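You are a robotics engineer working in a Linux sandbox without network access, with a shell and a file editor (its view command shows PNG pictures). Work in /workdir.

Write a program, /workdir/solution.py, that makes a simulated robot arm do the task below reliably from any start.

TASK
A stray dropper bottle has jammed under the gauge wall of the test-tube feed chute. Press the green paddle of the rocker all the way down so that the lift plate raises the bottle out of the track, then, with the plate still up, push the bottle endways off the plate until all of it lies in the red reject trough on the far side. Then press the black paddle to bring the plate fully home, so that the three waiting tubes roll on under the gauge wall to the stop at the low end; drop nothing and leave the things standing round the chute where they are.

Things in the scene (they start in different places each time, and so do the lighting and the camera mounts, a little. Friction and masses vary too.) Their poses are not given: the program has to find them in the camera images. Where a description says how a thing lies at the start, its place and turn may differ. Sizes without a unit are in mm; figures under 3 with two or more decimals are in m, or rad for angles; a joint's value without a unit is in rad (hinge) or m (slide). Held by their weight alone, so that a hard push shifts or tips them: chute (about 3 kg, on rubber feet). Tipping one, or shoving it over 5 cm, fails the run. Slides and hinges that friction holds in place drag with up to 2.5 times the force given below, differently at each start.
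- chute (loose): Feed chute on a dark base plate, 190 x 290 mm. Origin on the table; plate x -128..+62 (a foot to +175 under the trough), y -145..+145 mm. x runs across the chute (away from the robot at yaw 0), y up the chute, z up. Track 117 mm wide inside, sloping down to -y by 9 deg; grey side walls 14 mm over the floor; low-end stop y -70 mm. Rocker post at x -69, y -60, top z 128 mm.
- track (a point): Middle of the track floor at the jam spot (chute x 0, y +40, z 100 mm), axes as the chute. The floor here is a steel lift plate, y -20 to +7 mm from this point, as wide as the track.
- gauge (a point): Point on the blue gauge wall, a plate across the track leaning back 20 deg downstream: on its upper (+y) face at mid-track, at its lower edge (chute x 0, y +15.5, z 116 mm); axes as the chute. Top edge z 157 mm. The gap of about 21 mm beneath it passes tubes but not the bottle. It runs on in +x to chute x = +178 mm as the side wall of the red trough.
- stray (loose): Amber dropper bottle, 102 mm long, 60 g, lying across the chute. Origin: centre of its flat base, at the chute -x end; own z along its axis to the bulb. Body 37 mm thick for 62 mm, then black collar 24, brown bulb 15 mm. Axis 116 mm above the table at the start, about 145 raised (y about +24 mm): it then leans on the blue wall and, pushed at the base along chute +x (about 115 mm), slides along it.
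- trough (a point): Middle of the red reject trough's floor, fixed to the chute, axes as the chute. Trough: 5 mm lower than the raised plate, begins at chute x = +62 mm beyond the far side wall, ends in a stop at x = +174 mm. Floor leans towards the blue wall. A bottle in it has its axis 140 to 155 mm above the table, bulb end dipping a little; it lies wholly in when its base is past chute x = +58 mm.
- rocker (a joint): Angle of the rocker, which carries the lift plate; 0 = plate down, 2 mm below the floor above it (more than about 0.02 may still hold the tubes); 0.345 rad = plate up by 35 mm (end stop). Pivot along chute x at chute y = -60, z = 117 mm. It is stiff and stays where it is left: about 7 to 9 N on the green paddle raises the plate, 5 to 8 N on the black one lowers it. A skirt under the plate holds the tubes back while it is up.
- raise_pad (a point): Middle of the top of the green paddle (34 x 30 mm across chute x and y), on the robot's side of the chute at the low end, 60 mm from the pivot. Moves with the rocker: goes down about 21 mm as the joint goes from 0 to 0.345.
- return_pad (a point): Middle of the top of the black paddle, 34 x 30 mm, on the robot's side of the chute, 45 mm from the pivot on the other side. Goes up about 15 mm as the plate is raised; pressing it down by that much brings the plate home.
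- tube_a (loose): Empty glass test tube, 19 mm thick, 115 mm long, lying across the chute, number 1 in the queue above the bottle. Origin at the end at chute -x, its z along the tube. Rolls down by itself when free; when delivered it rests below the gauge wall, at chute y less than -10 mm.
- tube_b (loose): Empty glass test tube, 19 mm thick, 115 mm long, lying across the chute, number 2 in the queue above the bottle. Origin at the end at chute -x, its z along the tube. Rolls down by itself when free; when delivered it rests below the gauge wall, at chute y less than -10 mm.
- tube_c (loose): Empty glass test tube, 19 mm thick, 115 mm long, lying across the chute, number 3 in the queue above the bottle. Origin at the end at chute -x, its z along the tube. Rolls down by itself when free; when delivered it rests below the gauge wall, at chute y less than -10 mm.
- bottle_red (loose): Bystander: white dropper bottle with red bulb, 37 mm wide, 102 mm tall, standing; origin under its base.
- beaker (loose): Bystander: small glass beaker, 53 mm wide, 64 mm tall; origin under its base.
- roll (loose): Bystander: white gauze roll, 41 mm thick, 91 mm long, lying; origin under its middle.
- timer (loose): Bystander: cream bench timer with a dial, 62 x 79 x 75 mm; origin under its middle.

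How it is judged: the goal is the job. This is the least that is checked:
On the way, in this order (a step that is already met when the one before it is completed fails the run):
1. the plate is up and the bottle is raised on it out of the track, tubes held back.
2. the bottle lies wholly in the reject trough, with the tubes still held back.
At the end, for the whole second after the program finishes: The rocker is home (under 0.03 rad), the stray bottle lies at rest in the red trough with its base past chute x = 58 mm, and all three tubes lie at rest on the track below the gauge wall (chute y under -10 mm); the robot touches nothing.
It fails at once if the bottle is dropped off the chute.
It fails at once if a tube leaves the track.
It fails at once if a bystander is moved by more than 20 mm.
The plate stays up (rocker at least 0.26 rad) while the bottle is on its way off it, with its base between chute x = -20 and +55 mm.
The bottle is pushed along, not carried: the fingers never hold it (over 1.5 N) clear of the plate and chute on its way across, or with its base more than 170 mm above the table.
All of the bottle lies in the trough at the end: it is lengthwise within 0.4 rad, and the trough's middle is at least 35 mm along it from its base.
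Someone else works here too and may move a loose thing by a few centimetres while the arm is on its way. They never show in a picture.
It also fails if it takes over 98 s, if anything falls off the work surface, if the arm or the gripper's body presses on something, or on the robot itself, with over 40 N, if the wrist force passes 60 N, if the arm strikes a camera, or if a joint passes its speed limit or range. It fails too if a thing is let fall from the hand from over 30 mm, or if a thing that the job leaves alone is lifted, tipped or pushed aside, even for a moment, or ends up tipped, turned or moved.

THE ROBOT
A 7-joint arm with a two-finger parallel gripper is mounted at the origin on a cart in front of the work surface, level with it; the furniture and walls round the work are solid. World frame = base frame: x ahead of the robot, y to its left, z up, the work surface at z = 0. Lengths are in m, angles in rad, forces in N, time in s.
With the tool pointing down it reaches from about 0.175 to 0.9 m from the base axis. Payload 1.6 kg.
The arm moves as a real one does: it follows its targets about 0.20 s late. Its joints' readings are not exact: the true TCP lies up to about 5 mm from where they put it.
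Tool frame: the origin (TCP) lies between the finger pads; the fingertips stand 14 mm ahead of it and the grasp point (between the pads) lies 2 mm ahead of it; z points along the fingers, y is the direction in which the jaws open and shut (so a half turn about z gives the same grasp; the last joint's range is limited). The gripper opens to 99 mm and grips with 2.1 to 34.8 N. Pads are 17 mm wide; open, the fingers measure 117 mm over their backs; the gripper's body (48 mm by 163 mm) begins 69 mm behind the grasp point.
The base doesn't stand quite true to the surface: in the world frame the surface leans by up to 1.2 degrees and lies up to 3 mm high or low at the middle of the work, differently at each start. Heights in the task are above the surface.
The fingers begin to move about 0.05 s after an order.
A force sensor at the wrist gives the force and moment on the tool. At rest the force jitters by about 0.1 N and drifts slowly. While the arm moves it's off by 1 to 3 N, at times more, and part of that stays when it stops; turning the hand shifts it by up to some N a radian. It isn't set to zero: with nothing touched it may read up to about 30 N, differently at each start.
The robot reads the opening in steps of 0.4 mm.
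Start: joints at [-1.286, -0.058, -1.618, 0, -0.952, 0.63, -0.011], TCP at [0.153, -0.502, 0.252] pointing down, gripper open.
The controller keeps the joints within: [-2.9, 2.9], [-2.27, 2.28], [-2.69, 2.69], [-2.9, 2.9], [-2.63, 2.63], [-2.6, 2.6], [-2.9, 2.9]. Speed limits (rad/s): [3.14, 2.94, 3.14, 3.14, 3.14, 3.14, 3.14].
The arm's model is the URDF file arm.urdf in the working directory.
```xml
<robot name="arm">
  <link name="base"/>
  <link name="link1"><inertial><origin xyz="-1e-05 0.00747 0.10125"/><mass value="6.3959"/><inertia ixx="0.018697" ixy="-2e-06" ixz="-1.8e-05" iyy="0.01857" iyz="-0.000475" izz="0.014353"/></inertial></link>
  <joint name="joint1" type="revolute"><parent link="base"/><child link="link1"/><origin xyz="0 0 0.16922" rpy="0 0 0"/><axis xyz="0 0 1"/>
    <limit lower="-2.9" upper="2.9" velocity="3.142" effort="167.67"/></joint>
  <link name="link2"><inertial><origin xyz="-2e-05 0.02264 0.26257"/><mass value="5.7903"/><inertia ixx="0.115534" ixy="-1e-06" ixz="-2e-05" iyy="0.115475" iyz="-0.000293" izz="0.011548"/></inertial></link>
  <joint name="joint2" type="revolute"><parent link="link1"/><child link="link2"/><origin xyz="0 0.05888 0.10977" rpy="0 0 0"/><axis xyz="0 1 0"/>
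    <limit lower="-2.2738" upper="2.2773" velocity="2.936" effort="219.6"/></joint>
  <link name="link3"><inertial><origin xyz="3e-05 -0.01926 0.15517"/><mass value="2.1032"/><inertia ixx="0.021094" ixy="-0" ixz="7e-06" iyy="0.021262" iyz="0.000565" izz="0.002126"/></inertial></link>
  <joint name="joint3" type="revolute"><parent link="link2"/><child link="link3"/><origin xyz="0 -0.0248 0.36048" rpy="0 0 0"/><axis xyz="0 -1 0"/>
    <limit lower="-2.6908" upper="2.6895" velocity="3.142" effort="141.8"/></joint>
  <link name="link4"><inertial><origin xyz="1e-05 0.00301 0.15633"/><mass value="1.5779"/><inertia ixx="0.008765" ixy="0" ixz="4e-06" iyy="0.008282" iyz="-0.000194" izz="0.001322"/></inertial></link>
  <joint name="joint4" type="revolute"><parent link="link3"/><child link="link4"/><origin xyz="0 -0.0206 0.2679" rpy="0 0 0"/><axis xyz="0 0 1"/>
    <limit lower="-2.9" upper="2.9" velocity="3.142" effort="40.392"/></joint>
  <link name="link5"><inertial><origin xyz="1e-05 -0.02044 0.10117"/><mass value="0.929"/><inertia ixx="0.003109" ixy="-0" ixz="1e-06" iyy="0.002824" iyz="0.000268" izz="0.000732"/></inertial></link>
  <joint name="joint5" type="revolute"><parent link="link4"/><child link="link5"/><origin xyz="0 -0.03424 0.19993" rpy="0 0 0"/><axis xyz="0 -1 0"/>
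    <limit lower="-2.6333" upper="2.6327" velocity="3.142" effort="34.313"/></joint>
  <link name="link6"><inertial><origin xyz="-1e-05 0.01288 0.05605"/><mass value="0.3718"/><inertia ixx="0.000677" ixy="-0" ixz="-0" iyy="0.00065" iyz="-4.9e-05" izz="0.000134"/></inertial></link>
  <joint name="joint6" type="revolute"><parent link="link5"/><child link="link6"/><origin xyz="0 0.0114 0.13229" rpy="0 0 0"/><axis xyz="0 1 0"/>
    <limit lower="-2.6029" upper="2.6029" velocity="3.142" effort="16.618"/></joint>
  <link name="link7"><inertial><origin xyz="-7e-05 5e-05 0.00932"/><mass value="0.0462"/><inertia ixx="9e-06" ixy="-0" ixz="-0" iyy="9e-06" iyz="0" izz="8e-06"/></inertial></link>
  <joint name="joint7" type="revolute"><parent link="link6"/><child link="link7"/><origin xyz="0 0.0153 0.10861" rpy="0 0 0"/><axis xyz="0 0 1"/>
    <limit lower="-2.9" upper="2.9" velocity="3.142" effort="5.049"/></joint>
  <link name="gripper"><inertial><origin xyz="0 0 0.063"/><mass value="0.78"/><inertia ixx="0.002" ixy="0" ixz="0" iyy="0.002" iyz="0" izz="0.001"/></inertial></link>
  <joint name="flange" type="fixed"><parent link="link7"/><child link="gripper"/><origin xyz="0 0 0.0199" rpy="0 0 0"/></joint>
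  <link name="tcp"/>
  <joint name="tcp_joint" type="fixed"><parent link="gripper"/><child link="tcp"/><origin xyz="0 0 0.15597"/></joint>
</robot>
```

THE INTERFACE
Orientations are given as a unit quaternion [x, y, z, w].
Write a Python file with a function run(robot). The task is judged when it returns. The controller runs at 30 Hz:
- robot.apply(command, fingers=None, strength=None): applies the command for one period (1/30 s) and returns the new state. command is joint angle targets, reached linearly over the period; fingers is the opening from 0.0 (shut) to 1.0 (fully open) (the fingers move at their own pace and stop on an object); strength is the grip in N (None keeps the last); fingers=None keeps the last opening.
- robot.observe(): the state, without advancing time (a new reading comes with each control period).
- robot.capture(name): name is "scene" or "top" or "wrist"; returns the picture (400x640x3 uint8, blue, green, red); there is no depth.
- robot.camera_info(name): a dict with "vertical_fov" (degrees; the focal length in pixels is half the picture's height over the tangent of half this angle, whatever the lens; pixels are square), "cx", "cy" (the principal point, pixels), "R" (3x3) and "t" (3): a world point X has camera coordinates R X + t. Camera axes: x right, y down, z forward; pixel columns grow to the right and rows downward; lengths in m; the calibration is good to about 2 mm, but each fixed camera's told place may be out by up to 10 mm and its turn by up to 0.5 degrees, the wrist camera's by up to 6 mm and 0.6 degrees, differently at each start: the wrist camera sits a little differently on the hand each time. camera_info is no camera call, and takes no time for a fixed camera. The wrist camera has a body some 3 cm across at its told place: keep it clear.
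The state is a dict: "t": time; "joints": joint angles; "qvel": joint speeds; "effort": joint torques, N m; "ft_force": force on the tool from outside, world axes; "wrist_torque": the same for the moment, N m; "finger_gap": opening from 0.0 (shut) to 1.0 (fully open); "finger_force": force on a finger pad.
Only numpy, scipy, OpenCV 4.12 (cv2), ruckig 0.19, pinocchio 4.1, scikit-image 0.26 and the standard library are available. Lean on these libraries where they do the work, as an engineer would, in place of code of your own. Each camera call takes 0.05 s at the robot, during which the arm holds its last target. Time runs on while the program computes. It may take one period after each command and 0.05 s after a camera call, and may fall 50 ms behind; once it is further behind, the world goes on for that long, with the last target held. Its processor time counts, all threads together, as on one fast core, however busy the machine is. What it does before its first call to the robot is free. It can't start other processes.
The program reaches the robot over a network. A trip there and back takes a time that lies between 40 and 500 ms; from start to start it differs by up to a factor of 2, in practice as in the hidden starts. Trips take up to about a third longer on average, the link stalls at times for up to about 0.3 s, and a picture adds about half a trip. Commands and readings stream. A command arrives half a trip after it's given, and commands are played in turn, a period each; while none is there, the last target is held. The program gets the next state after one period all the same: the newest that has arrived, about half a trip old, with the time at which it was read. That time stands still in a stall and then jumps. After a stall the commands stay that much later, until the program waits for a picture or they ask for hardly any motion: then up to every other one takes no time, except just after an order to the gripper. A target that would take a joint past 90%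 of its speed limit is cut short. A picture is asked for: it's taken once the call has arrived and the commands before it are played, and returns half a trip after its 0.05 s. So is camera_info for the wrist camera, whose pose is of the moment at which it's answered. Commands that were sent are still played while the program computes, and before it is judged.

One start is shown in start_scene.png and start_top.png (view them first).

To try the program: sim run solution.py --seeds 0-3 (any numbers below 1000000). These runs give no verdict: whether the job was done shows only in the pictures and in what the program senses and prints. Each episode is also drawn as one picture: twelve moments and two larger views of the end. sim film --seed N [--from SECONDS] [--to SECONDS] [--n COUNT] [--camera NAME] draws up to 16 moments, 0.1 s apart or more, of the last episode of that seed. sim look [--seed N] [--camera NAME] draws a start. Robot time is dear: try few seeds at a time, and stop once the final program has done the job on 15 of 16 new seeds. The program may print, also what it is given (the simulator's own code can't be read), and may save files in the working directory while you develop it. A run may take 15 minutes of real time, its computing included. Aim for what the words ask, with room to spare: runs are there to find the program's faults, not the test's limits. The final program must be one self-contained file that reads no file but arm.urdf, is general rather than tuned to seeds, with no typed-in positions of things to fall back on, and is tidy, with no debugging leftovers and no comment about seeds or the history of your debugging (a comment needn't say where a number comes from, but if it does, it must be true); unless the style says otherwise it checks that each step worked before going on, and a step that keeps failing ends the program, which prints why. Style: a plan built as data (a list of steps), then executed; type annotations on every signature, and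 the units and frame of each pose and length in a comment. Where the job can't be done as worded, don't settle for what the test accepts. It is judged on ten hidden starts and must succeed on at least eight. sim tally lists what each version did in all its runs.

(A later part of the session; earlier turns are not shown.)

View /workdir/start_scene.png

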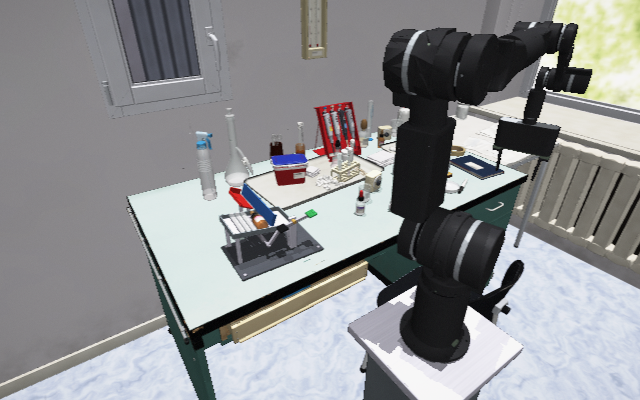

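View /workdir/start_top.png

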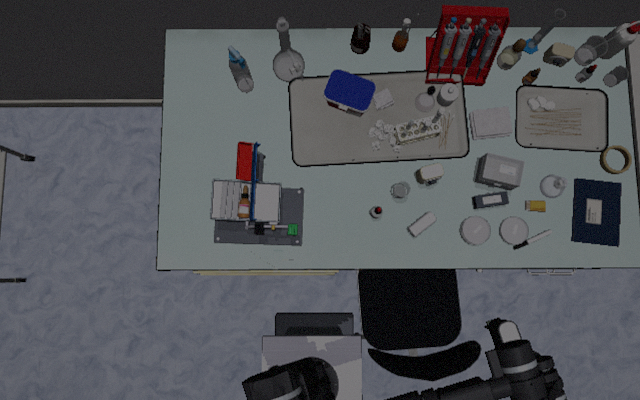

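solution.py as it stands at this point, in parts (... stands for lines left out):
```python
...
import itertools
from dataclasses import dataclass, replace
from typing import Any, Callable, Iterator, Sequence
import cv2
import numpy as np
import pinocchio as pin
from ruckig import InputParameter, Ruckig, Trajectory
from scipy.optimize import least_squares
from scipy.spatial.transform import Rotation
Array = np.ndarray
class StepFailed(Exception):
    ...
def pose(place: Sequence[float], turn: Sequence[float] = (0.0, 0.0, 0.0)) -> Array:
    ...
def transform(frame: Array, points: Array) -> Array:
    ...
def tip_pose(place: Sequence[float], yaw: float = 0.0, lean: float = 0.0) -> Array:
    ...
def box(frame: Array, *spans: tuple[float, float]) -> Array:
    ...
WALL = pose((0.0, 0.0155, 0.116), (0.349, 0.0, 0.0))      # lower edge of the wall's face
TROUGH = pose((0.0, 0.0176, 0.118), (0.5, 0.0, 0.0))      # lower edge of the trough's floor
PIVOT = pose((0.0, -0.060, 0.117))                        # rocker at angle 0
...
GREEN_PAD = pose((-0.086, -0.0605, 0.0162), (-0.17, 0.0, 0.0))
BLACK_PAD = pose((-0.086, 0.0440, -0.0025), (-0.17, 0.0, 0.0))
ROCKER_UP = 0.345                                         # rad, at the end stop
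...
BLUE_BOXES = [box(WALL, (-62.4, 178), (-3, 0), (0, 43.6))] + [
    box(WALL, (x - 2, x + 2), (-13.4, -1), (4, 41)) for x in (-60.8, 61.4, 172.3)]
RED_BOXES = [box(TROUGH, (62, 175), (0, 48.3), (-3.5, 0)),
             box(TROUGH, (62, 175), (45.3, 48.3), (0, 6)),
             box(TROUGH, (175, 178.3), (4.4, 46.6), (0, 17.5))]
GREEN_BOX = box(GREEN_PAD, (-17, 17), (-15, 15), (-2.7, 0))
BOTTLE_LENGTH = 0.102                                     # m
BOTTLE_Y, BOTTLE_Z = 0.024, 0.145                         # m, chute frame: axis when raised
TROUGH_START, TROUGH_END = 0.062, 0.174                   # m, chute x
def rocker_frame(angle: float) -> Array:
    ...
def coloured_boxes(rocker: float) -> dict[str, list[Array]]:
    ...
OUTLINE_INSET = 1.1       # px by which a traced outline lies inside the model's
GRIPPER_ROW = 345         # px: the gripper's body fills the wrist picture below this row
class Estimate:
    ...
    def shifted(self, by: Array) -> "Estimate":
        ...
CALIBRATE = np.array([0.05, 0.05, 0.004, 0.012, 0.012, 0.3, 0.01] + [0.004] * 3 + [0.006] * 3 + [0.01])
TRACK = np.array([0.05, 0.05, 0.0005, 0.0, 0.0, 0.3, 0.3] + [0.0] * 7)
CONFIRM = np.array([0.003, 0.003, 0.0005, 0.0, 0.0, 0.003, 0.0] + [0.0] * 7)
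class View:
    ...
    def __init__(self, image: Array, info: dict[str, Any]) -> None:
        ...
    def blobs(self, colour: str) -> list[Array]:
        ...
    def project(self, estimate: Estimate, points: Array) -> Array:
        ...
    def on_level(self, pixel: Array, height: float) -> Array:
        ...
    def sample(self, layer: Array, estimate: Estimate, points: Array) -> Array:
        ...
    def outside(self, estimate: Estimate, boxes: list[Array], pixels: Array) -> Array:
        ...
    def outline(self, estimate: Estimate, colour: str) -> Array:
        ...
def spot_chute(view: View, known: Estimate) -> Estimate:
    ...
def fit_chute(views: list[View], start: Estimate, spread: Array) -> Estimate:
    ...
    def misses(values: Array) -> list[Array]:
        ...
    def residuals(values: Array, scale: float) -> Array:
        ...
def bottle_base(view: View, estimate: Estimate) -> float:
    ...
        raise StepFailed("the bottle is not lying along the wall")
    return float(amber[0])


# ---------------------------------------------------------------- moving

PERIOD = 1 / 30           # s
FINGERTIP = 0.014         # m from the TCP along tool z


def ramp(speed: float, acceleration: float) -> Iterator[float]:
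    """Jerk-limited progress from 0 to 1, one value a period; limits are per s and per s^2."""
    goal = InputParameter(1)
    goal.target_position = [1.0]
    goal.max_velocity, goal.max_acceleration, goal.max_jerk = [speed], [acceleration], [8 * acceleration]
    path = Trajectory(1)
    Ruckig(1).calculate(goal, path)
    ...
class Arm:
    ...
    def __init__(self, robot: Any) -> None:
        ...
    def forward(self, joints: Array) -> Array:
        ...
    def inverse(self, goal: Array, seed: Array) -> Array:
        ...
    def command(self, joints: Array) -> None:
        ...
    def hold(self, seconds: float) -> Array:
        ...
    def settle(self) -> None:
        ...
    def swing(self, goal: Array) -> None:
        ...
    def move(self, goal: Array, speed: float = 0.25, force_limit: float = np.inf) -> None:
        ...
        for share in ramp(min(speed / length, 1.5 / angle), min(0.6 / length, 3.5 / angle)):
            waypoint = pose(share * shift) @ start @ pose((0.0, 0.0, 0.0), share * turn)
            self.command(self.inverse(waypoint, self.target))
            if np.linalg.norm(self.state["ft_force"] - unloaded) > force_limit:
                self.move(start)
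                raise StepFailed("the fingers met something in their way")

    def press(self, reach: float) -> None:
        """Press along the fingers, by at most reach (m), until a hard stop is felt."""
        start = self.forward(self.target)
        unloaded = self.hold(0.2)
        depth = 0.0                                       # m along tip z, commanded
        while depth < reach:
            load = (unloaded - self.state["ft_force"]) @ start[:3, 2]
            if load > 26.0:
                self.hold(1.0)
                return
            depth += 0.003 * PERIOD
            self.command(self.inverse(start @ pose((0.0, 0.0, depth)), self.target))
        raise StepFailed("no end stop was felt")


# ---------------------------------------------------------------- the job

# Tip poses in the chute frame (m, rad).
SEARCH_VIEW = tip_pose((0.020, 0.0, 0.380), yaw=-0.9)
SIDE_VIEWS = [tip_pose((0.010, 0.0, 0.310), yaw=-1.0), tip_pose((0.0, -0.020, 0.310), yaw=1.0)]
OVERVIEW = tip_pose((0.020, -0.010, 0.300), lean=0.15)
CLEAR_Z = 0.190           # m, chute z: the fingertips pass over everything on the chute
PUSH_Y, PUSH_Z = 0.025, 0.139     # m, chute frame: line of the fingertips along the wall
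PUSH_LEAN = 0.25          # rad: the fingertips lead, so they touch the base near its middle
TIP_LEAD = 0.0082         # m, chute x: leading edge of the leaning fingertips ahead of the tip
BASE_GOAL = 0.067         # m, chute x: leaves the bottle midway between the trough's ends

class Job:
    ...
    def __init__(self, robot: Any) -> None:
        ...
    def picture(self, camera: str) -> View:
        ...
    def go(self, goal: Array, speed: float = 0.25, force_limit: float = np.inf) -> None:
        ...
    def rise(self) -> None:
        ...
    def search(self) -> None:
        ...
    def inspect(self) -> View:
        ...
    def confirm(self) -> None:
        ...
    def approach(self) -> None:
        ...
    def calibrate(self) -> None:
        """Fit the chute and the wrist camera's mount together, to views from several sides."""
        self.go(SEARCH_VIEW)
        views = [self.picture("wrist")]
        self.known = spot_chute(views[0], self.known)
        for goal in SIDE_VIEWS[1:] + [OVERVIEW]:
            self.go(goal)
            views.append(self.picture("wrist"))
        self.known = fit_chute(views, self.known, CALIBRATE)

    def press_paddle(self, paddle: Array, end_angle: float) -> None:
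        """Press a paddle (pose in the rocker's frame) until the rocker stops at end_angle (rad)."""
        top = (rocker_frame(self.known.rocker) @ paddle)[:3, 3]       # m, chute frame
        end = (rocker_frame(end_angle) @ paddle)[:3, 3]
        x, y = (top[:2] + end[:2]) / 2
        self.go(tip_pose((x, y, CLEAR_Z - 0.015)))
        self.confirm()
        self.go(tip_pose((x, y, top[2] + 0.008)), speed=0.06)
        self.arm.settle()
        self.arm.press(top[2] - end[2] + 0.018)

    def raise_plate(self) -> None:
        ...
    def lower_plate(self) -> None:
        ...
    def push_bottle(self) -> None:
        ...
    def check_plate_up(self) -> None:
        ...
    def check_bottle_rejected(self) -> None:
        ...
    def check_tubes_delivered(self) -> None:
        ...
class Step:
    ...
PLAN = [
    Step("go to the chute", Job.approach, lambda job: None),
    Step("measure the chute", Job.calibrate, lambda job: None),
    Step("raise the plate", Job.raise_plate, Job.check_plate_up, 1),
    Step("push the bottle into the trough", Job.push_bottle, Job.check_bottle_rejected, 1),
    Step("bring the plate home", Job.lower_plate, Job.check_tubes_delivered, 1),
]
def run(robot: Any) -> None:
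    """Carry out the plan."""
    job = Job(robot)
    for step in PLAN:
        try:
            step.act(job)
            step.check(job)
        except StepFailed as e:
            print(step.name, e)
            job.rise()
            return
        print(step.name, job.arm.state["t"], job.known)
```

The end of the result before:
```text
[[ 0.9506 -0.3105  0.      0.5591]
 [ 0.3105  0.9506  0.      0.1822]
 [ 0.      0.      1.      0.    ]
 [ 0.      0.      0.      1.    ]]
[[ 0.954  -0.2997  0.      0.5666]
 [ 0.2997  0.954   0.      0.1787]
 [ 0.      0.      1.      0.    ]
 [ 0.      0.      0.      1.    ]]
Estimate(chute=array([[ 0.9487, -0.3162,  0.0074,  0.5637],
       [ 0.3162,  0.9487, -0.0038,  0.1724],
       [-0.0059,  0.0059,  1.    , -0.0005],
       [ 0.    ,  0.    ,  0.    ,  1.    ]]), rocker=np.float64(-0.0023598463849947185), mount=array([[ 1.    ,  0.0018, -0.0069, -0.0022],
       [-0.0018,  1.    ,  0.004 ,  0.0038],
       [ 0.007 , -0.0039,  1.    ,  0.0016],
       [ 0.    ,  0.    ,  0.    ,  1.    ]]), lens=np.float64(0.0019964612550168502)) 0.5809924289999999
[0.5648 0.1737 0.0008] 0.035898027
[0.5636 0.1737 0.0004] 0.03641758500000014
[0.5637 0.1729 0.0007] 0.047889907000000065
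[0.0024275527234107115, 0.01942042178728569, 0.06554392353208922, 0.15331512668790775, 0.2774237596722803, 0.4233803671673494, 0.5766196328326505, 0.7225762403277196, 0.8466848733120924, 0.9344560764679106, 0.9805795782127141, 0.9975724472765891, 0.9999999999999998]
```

```bash
cd /workdir; cat solution.py rec.py > dev.py; sim run dev.py --seeds 1
cat > show.py <<'E'
import sys,pickle,numpy as np,cv2,solution as S
np.set_printoptions(precision=4,suppress=True,linewidth=170)
D=pickle.load(open(sys.argv[1],'rb'));fits={i:f for i,f,t in D['fits']};print('fit times',np.round([t for *_,t in D['fits']],2))
ims=[]
for i,((n,im,st),c) in enumerate(zip(D['pics'],D['infos'])):
    if n!='wrist': continue
    v=S.View(im,c);im=im.copy()
    if fits.get(i):
        e=S.Estimate(*fits[i]);print(i,e.chute[:3,3],np.arctan2(e.chute[1,0],e.chute[0,0]),e.rocker)
        for bs in S.coloured_boxes(e.rocker).values():
            for b in bs: cv2.polylines(im,[cv2.convexHull((v.project(e,b)*16).astype(np.int32))],True,(0,255,255),1,cv2.LINE_AA,4)
    cv2.putText(im,f"{i} t={st['t']:.1f}",(5,20),0,.6,(255,0,255),2);ims.append(im)
while len(ims)%3: ims.append(im*0)
cv2.imwrite('z.png',cv2.vconcat([cv2.hconcat(ims[i:i+3]) for i in range(0,len(ims),3)]))
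E
python3 show.py $(ls -t d/run_*|head -1)
```

View /workdir/z.png

```text
seed 1: ran (31.56 s, 0.23 s of it while the program computed)
  peaks (forces smoothed over 0.04 s; joint_speed as a share of its limit): {'wrist_N': 33.63, 'joint_speed': 0.48}
  printed:
    go to the chute 2.3667 Estimate(chute=array([[ 0.9506, -0.3104,  0.    ,  0.5591],
           [ 0.3104,  0.9506,  0.    ,  0.1823],
           [ 0.    ,  0.    ,  1.    ,  0.    ],
           [ 0.    ,  0.    ,  0.    ,  1.    ]]), rocker=0.0, mount=array([[1., 0., 0., 0.],
           [0., 1., 0., 0.],
           [0., 0., 1., 0.],
           [0., 0., 0., 1.]]), lens=0.0)
    measure the chute 9.3667 Estimate(chute=array([[ 0.9475, -0.3198,  0.0043,  0.5639],
           [ 0.3198,  0.9475, -0.0038,  0.1723],
           [-0.0029,  0.0049,  1.    , -0.0019],
           [ 0.    ,  0.    ,  0.    ,  1.    ]]), rocker=np.float64(-0.0020393053855757735), mount=array([[ 1.    , -0.0027, -0.0036, -0.0037],
           [ 0.0027,  1.    ,  0.0045,  0.0039],
           [ 0.0036, -0.0045,  1.    ,  0.0002],
           [ 0.    ,  0.    ,  0.    ,  1.    ]]), lens=np.float64(0.004810364819786931))
    up 0.36409387092636436
    raise the plate the bottle is not lying along the wall
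    d/run_54353122.pkl
seed 1 drawn, picture: /workdir/pics/film_4_1.png
1 run
fit times [0.65 0.04 0.07]
3 [ 0.5639  0.1723 -0.0019] 0.3255487970023318 -0.0020393053855757735
4 [ 0.5644  0.1732 -0.0011] 0.3273342744689004 -0.0020393053855757735
5 [ 0.5638  0.1727 -0.0013] 0.3216810560861238 0.36409387092636436
```

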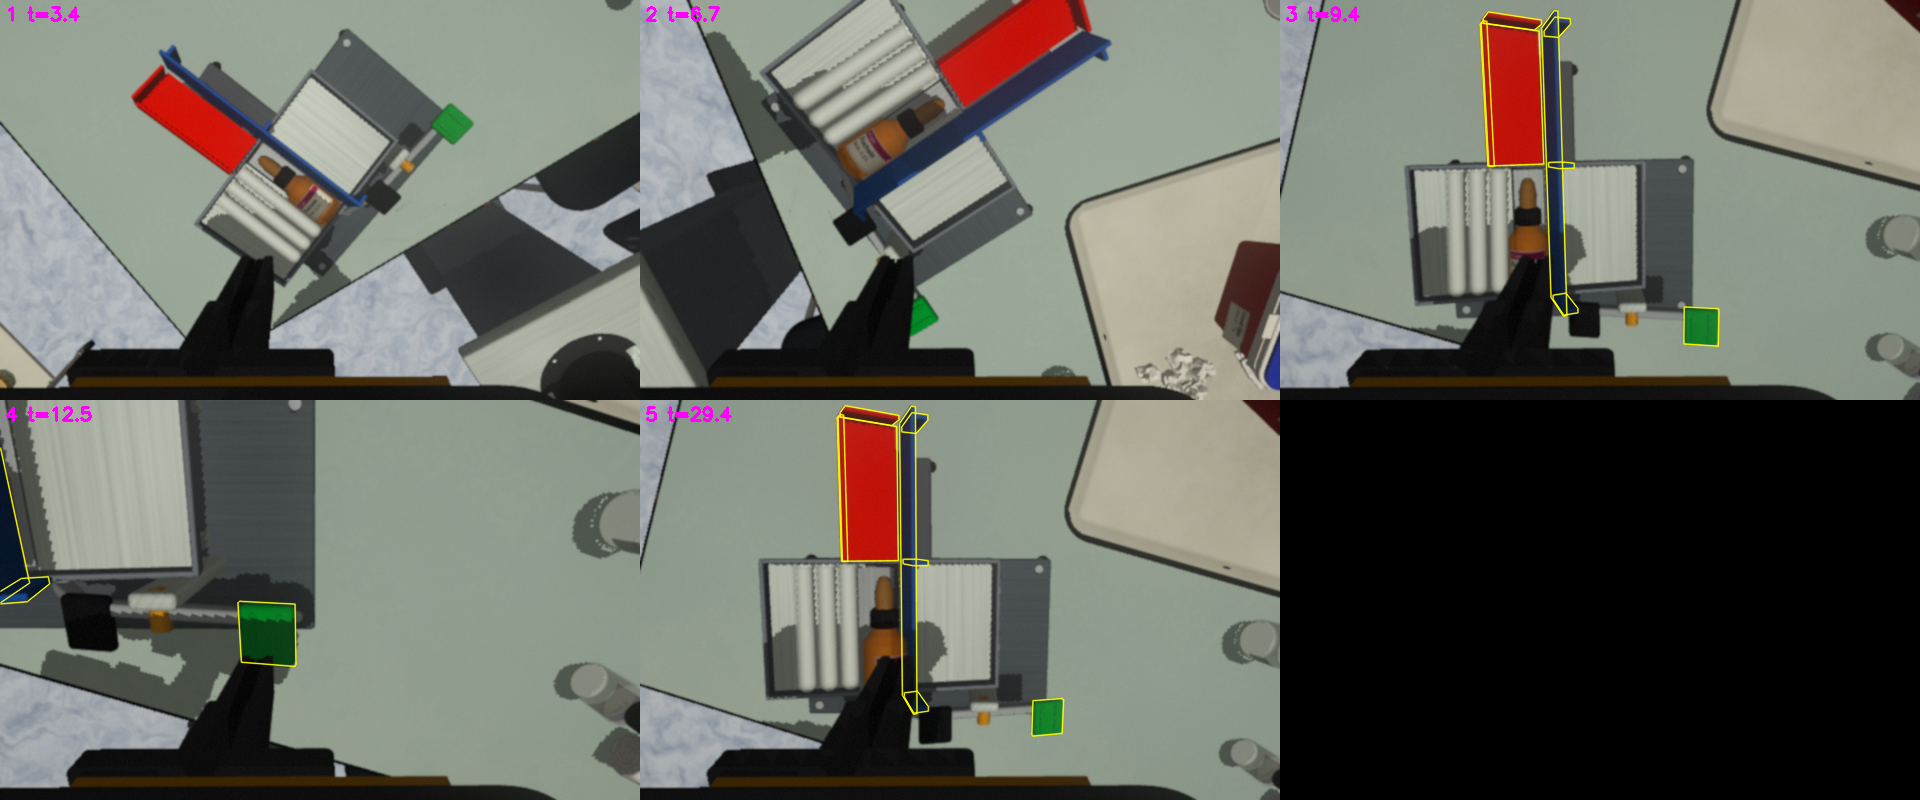

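```bash
cd /workdir; cat > force.py <<'E'
import sys,pickle,numpy as np,solution as S
np.set_printoptions(precision=1,suppress=True,linewidth=170)
D=pickle.load(open(sys.argv[1],'rb'))
class R:
    def observe(s): return D['log'][0][1]
A=S.Arm(R());C=np.linalg.inv([f for _,f,_ in D['fits'] if f][0][0])
for q,st in D['log'][::int(sys.argv[4])]:
    if float(sys.argv[2])<st['t']<float(sys.argv[3]):
        print(f"{st['t']:.2f}",(C@A.forward(q))[:3,3]*1e3,(C@A.forward(st['joints']))[:3,3]*1e3,C[:3,:3]@st['ft_force'])
E
python3 force.py d/run_54353122.pkl 13 28 5
```

```text
13.25 [ -86.  -121.4  174.8] [ -86.  -121.4  175. ] [ 2.2  1.1 -2.1]
13.40 [ -85.8 -121.3  168.2] [ -86.  -121.4  175. ] [ 2.2  1.1 -2.1]
13.57 [ -85.5 -121.2  158.5] [ -86.  -121.4  175. ] [ 2.2  1.1 -2.1]
13.77 [ -85.2 -121.   148.9] [ -86.1 -121.4  172.9] [ 2.6  0.9 -2. ]
13.92 [ -85.  -120.9  142.3] [ -86.  -121.5  165.8] [ 1.9  1.1 -1.7]
14.08 [ -85.  -120.9  142.1] [ -85.8 -121.5  156.1] [ 2.9  0.7 -2.2]
14.27 [ -85.  -120.9  142.1] [ -85.5 -121.1  146.3] [ 2.   0.6 -2. ]
14.41 [ -85.  -120.9  142.1] [ -85.4 -120.9  142.7] [ 2.1  1.3 -2.5]
14.53 [ -85.  -120.9  142.1] [ -85.  -121.   142.5] [ 2.   1.3 -2.4]
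14.69 [ -85.  -120.9  142. ] [ -84.9 -120.9  142.4] [ 2.1  0.9 -2.5]
14.92 [ -85.  -120.9  141.5] [ -85.  -120.9  142.2] [ 2.2  1.2 -2.4]
15.09 [ -85.  -120.9  141. ] [ -85.  -120.9  142.2] [ 2.1  1.  -2.2]
15.26 [ -85.  -120.9  140.5] [ -85.  -120.9  141.9] [ 2.3  1.2 -2.5]
15.43 [ -85.  -120.9  140. ] [ -85.  -120.9  141.3] [ 2.1  0.9 -1.9]
15.53 [ -85.  -120.9  139.5] [ -85.  -120.9  141. ] [ 2.2  1.2 -2.5]
15.74 [ -85.  -120.9  139. ] [ -85.  -120.9  140.4] [ 2.2  1.3 -2.5]
15.88 [ -85.  -120.9  138.5] [ -85.  -120.9  140. ] [ 2.   1.1 -2.3]
16.09 [ -85.  -120.9  138. ] [ -85.  -120.9  139.3] [ 1.8  1.  -2.6]
16.23 [ -85.  -120.9  137.5] [ -85.  -120.9  138.9] [ 2.1  1.2 -2.4]
16.43 [ -85.  -120.9  137. ] [ -85.  -120.9  138.4] [ 2.2  0.9 -2.4]
16.57 [ -85.  -120.9  136.5] [ -85.  -120.9  138.1] [ 1.5  0.8 -0.4]
16.73 [ -85.  -120.9  136. ] [ -84.9 -120.9  137.9] [0.8 0.9 2.3]
16.91 [ -85.  -120.9  135.5] [ -84.9 -120.9  137.8] [0.  0.9 5.2]
17.08 [ -85.  -120.9  135. ] [ -84.9 -121.   137.7] [-0.7  1.1  7.9]
17.27 [ -85.  -120.9  134.5] [ -84.9 -121.   137.6] [-1.1  1.1  9.1]
17.36 [ -85.  -120.9  134. ] [ -84.9 -121.   137.4] [-1.   0.8  9.3]
17.58 [ -85.  -120.9  133.5] [ -84.9 -121.2  136.7] [-1.   0.6  9.4]
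17.73 [ -85.  -120.9  133. ] [ -84.9 -121.3  136.3] [-1.1  0.5  9.5]
17.92 [ -85.  -120.9  132.5] [ -84.9 -121.4  135.8] [-0.9  0.1  9.6]
18.06 [ -85.  -120.9  132. ] [ -84.9 -121.5  135.3] [-1.  -0.1  9.7]
18.27 [ -85.  -120.9  131.5] [ -84.9 -121.6  134.8] [-1.3 -0.6  9.6]
18.43 [ -85.  -120.9  131. ] [ -84.9 -121.7  134.3] [-1.6 -0.8  9.9]
18.60 [ -85.  -120.9  130.5] [ -84.9 -121.8  133.8] [-1.8 -1.   9.7]
18.77 [ -85.  -120.9  130. ] [ -85.  -121.9  133.3] [-1.4 -1.2  9.9]
18.86 [ -85.  -120.9  129.5] [ -85.  -121.9  133. ] [-1.8 -1.7 10. ]
19.09 [ -85.  -120.9  129. ] [ -85.  -122.   132.3] [-1.9 -2.2  9.8]
19.26 [ -85.  -120.9  128.5] [ -85.  -122.1  131.8] [-1.9 -2.7  9.7]
19.43 [ -85.  -120.9  128. ] [ -85.  -122.2  131.3] [-1.7 -2.6  9.9]
19.59 [ -85.  -120.9  127.5] [ -85.  -122.2  130.9] [-2.1 -3.   9.8]
19.73 [ -85.  -120.9  127. ] [ -85.  -122.3  130.5] [-2.1 -2.8  9.8]
19.93 [ -85.  -120.9  126.5] [ -85.  -122.4  129.9] [-2.1 -3.3  9.4]
20.08 [ -85.  -120.9  126. ] [ -85.  -122.4  129.4] [-2.3 -3.2  9.9]
20.22 [ -85.  -120.9  125.5] [ -85.  -122.5  129. ] [-2.1 -3.1 10. ]
20.43 [ -85.  -120.9  125. ] [ -85.  -122.5  128.4] [-2.  -3.5  9.5]
20.57 [ -85.  -120.9  124.5] [ -85.  -122.6  128. ] [-2.3 -4.   9.8]
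20.76 [ -85.  -120.9  124. ] [ -85.  -122.6  127.4] [-2.3 -4.1 10.2]
20.93 [ -85.  -120.9  123.5] [ -85.  -122.7  127. ] [-2.3 -4.5 10.2]
21.10 [ -85.  -120.9  123. ] [ -85.  -122.7  126.5] [-2.4 -4.4 10.6]
21.25 [ -85.  -120.9  122.5] [ -85.  -122.7  126.1] [-2.3 -4.5 10.6]
21.40 [ -85.  -120.9  122. ] [ -85.  -122.7  125.7] [-2.5 -4.4 10.9]
21.59 [ -85.  -120.9  121.5] [ -85.  -122.8  125.1] [-2.5 -4.5 11.5]
21.75 [ -85.  -120.9  121. ] [ -85.  -122.8  124.7] [-2.6 -4.6 11.7]
21.93 [ -85.  -120.9  120.5] [ -84.9 -122.8  124.2] [-2.6 -4.5 11.4]
22.07 [ -85.  -120.9  120. ] [ -85.  -122.8  123.8] [-2.3 -4.8 11.6]
22.27 [ -85.  -120.9  119.5] [ -85.  -122.9  123.2] [-2.3 -4.9 11.6]
22.42 [ -85.  -120.9  119. ] [ -85.  -122.9  122.7] [-2.7 -4.8 11.6]
22.53 [ -85.  -120.9  118.5] [ -85.  -122.9  122.4] [-2.7 -4.7 11.6]
22.75 [ -85.  -120.9  118. ] [ -85.  -122.9  121.7] [-2.7 -5.  11.5]
22.93 [ -85.  -120.9  117.5] [ -85.  -122.9  121.1] [-2.4 -4.9 11.6]
23.07 [ -85.  -120.9  117. ] [ -85.  -122.9  120.7] [-2.5 -4.5 11.5]
23.27 [ -85.  -120.9  116.5] [ -85.  -122.9  120.1] [-2.6 -4.7 11.4]
23.41 [ -85.  -120.9  116. ] [ -85.  -122.9  119.7] [-2.8 -4.8 11.5]
23.58 [ -85.  -120.9  115.5] [ -85.  -122.9  119.1] [-2.9 -4.3 11.3]
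23.74 [ -85.  -120.9  115. ] [ -85.  -122.9  118.6] [-2.6 -4.5 11.2]
23.93 [ -85.  -120.9  114.5] [ -85.  -122.9  118.1] [-2.4 -4.1 11.2]
24.09 [ -85.  -120.9  114. ] [ -85.  -122.9  117.6] [-2.2 -3.5 11.2]
24.24 [ -85.  -120.9  113.5] [ -85.  -122.9  117.1] [-2.3 -3.5 11.2]
24.41 [ -85.  -120.9  113. ] [ -85.  -122.9  116.7] [-2.1 -2.8 11. ]
24.59 [ -85.  -120.9  112.5] [ -85.  -122.8  116.1] [-2.2 -2.7 10.9]
24.77 [ -85.  -120.9  112. ] [ -85.  -122.8  115.9] [-2.5 -2.7 13.4]
24.88 [ -85.  -120.9  111.5] [ -85.  -122.8  115.9] [-3.1 -2.4 15.1]
25.09 [ -85.  -120.9  111. ] [ -85.  -122.9  115.8] [-3.8 -2.7 18.8]
25.19 [ -85.  -120.9  110.5] [ -85.  -122.9  115.7] [-4.3 -2.7 20.1]
25.43 [ -85.  -120.9  110. ] [ -85.  -122.9  115.6] [-5.5 -2.  23.7]
25.59 [ -85.  -120.9  110. ] [ -85.  -122.9  115.5] [-6.2 -2.  26.1]
25.74 [ -85.  -120.9  110. ] [ -84.9 -122.9  115.5] [-6.8 -2.2 28.1]
25.93 [ -85.  -120.9  110. ] [ -84.9 -122.9  115.4] [-7.2 -1.9 29.8]
26.05 [ -85.  -120.9  110. ] [ -84.9 -122.9  115.4] [-7.  -2.1 29.8]
26.25 [ -85.  -120.9  110. ] [ -84.9 -122.9  115.4] [-7.2 -2.1 29.7]
26.42 [ -85.  -120.9  110. ] [ -84.9 -122.9  115.4] [-7.4 -2.1 29.8]
26.59 [ -85.  -120.9  113.3] [ -84.9 -122.9  115.4] [-7.3 -1.9 29.9]
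26.73 [ -85.  -120.9  130.6] [ -84.9 -122.9  115.4] [-7.2 -2.  29.8]
26.80 [ -85.  -120.9  159.3] [ -84.9 -122.9  115.4] [-7.5 -2.1 29.9]
27.10 [ -85.  -120.9  182.4] [ -84.9 -122.6  116.5] [ 1.6  0.1 -1.9]
27.26 [ -85.  -120.9  190.6] [ -86.3 -120.6  123.2] [ 1.7  0.9 -2.4]
27.41 [ -84.6 -120.4  191.2] [ -85.1 -120.9  145.1] [ 2.5  1.  -1.9]
27.55 [ -77.8 -113.3  198.2] [ -83.8 -121.1  169.2] [ 2.8 -0.5 -1.9]
27.74 [-61.8 -96.4 214.9] [ -84.1 -120.9  186.9] [ 1.8  1.  -1.9]
27.91 [-39.1 -72.4 238.5] [ -84.8 -120.4  189.8] [ 1.9  0.8 -2.6]
```

```bash
cd /workdir; python3 - <<'E'
s=open('solution.py').read()
a=s.index('    def press(self');b=s.index('# ---------------------------------------------------------------- the job')
s=s[:a]+'''    def press(self, stroke: float) -> None:
        """Press along the fingers until a hard stop is felt, expected after stroke (m).

        The arm is springy, so capping how far the command may run ahead of the measured tip
        caps the force too, however late the readings are.
        """
        start = self.forward(self.target)
        axis = start[:3, 2]
        unloaded = self.hold(0.2)
        depth = 0.0                                       # m along tip z, commanded
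        for _ in range(round(20.0 / PERIOD)):
            if (unloaded - self.state["ft_force"]) @ axis > STOP_FORCE:
                return
            reached = (self.forward(self.state["joints"]) - start)[:3, 3] @ axis
            if reached > stroke + 0.008:
                break
            speed = 0.012 if depth < stroke - 0.001 else 0.0015      # m/s
            depth = max(depth, min(depth + speed * PERIOD, reached + MAX_LEAD))
            self.command(self.inverse(start @ pose((0.0, 0.0, depth)), self.target))
        raise StepFailed("no end stop was felt under the paddle")


'''+s[b:]
s=s.replace('''FINGERTIP = 0.014         # m from the TCP along tool z
''','''FINGERTIP = 0.014         # m from the TCP along tool z
STOP_FORCE = 28.0         # N: more than the stiffest rocker needs, so it is on its end stop
MAX_LEAD = 0.007          # m: the arm was measured to give about 1 mm for every 6 N
''')
s=s.replace("self.arm.press(top[2] - end[2] + 0.018)","self.arm.press(top[2] + 0.010 - end[2])").replace("top[2] + 0.008","top[2] + 0.010")
s=s.replace("OVERVIEW = tip_pose((0.020, -0.010, 0.300), lean=0.15)","OVERVIEW = tip_pose((0.020, 0.055, 0.320), lean=0.15)")
s=s.replace("SIDE_VIEWS = [tip_pose((0.010, 0.0, 0.310), yaw=-1.0), tip_pose((0.0, -0.020, 0.310), yaw=1.0)]","SIDE_VIEW = tip_pose((0.020, 0.010, 0.340), yaw=0.8)").replace("SIDE_VIEWS[1:] + [OVERVIEW]","(SIDE_VIEW, OVERVIEW)")
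s=s.replace('job.arm.state["t"], job.known)','job.arm.state["t"])')
open('solution.py','w').write(s)
E
cat solution.py rec.py > dev.py; sim run dev.py --seeds 2;python3 show.py $(ls -t d/run_*|head -1)
```

View /workdir/z.png

```text
seed 2: ran (59.3 s, 0.31 s of it while the program computed)
  peaks (forces smoothed over 0.04 s; joint_speed as a share of its limit): {'wrist_N': 44.05, 'joint_speed': 0.47}
  printed:
    go to the chute 2.5333
    measure the chute 10.7333
    up 0.3377111471064951
    base -0.05049999999999999
    raise the plate 25.1583
    base 0.06650000000000011
    push the bottle into the trough 42.1333
    base 0.06600000000000011
    home -0.022710534123900672
    bring the plate home 56.4833
    d/run_56769242.pkl
seed 2 drawn, picture: /workdir/pics/film_5_2.png
1 run
fit times [0.35 0.03 0.08 0.05 0.04 0.06 0.03 0.08]
3 [ 0.5399  0.1908 -0.0001] -0.1500991628110602 -0.008580746755940918
4 [ 0.5411  0.1904 -0.0004] -0.15083133125077144 -0.008580746755940918
5 [ 0.5398  0.1909 -0.0002] -0.15033157241442227 0.3377111471064951
6 [ 0.5407  0.19   -0.0002] -0.15038618701413314 0.3377111471064951
7 [0.5407 0.19   0.0002] -0.1499160834391145 0.3377111471064951
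8 [0.54   0.191  0.0001] -0.1529744064798529 0.3348945248436838
9 [0.5404 0.1902 0.0003] -0.151846174982121 0.3348945248436838
10 [ 0.5401  0.1908 -0.0001] -0.15133585275095537 -0.022710534123900672
```

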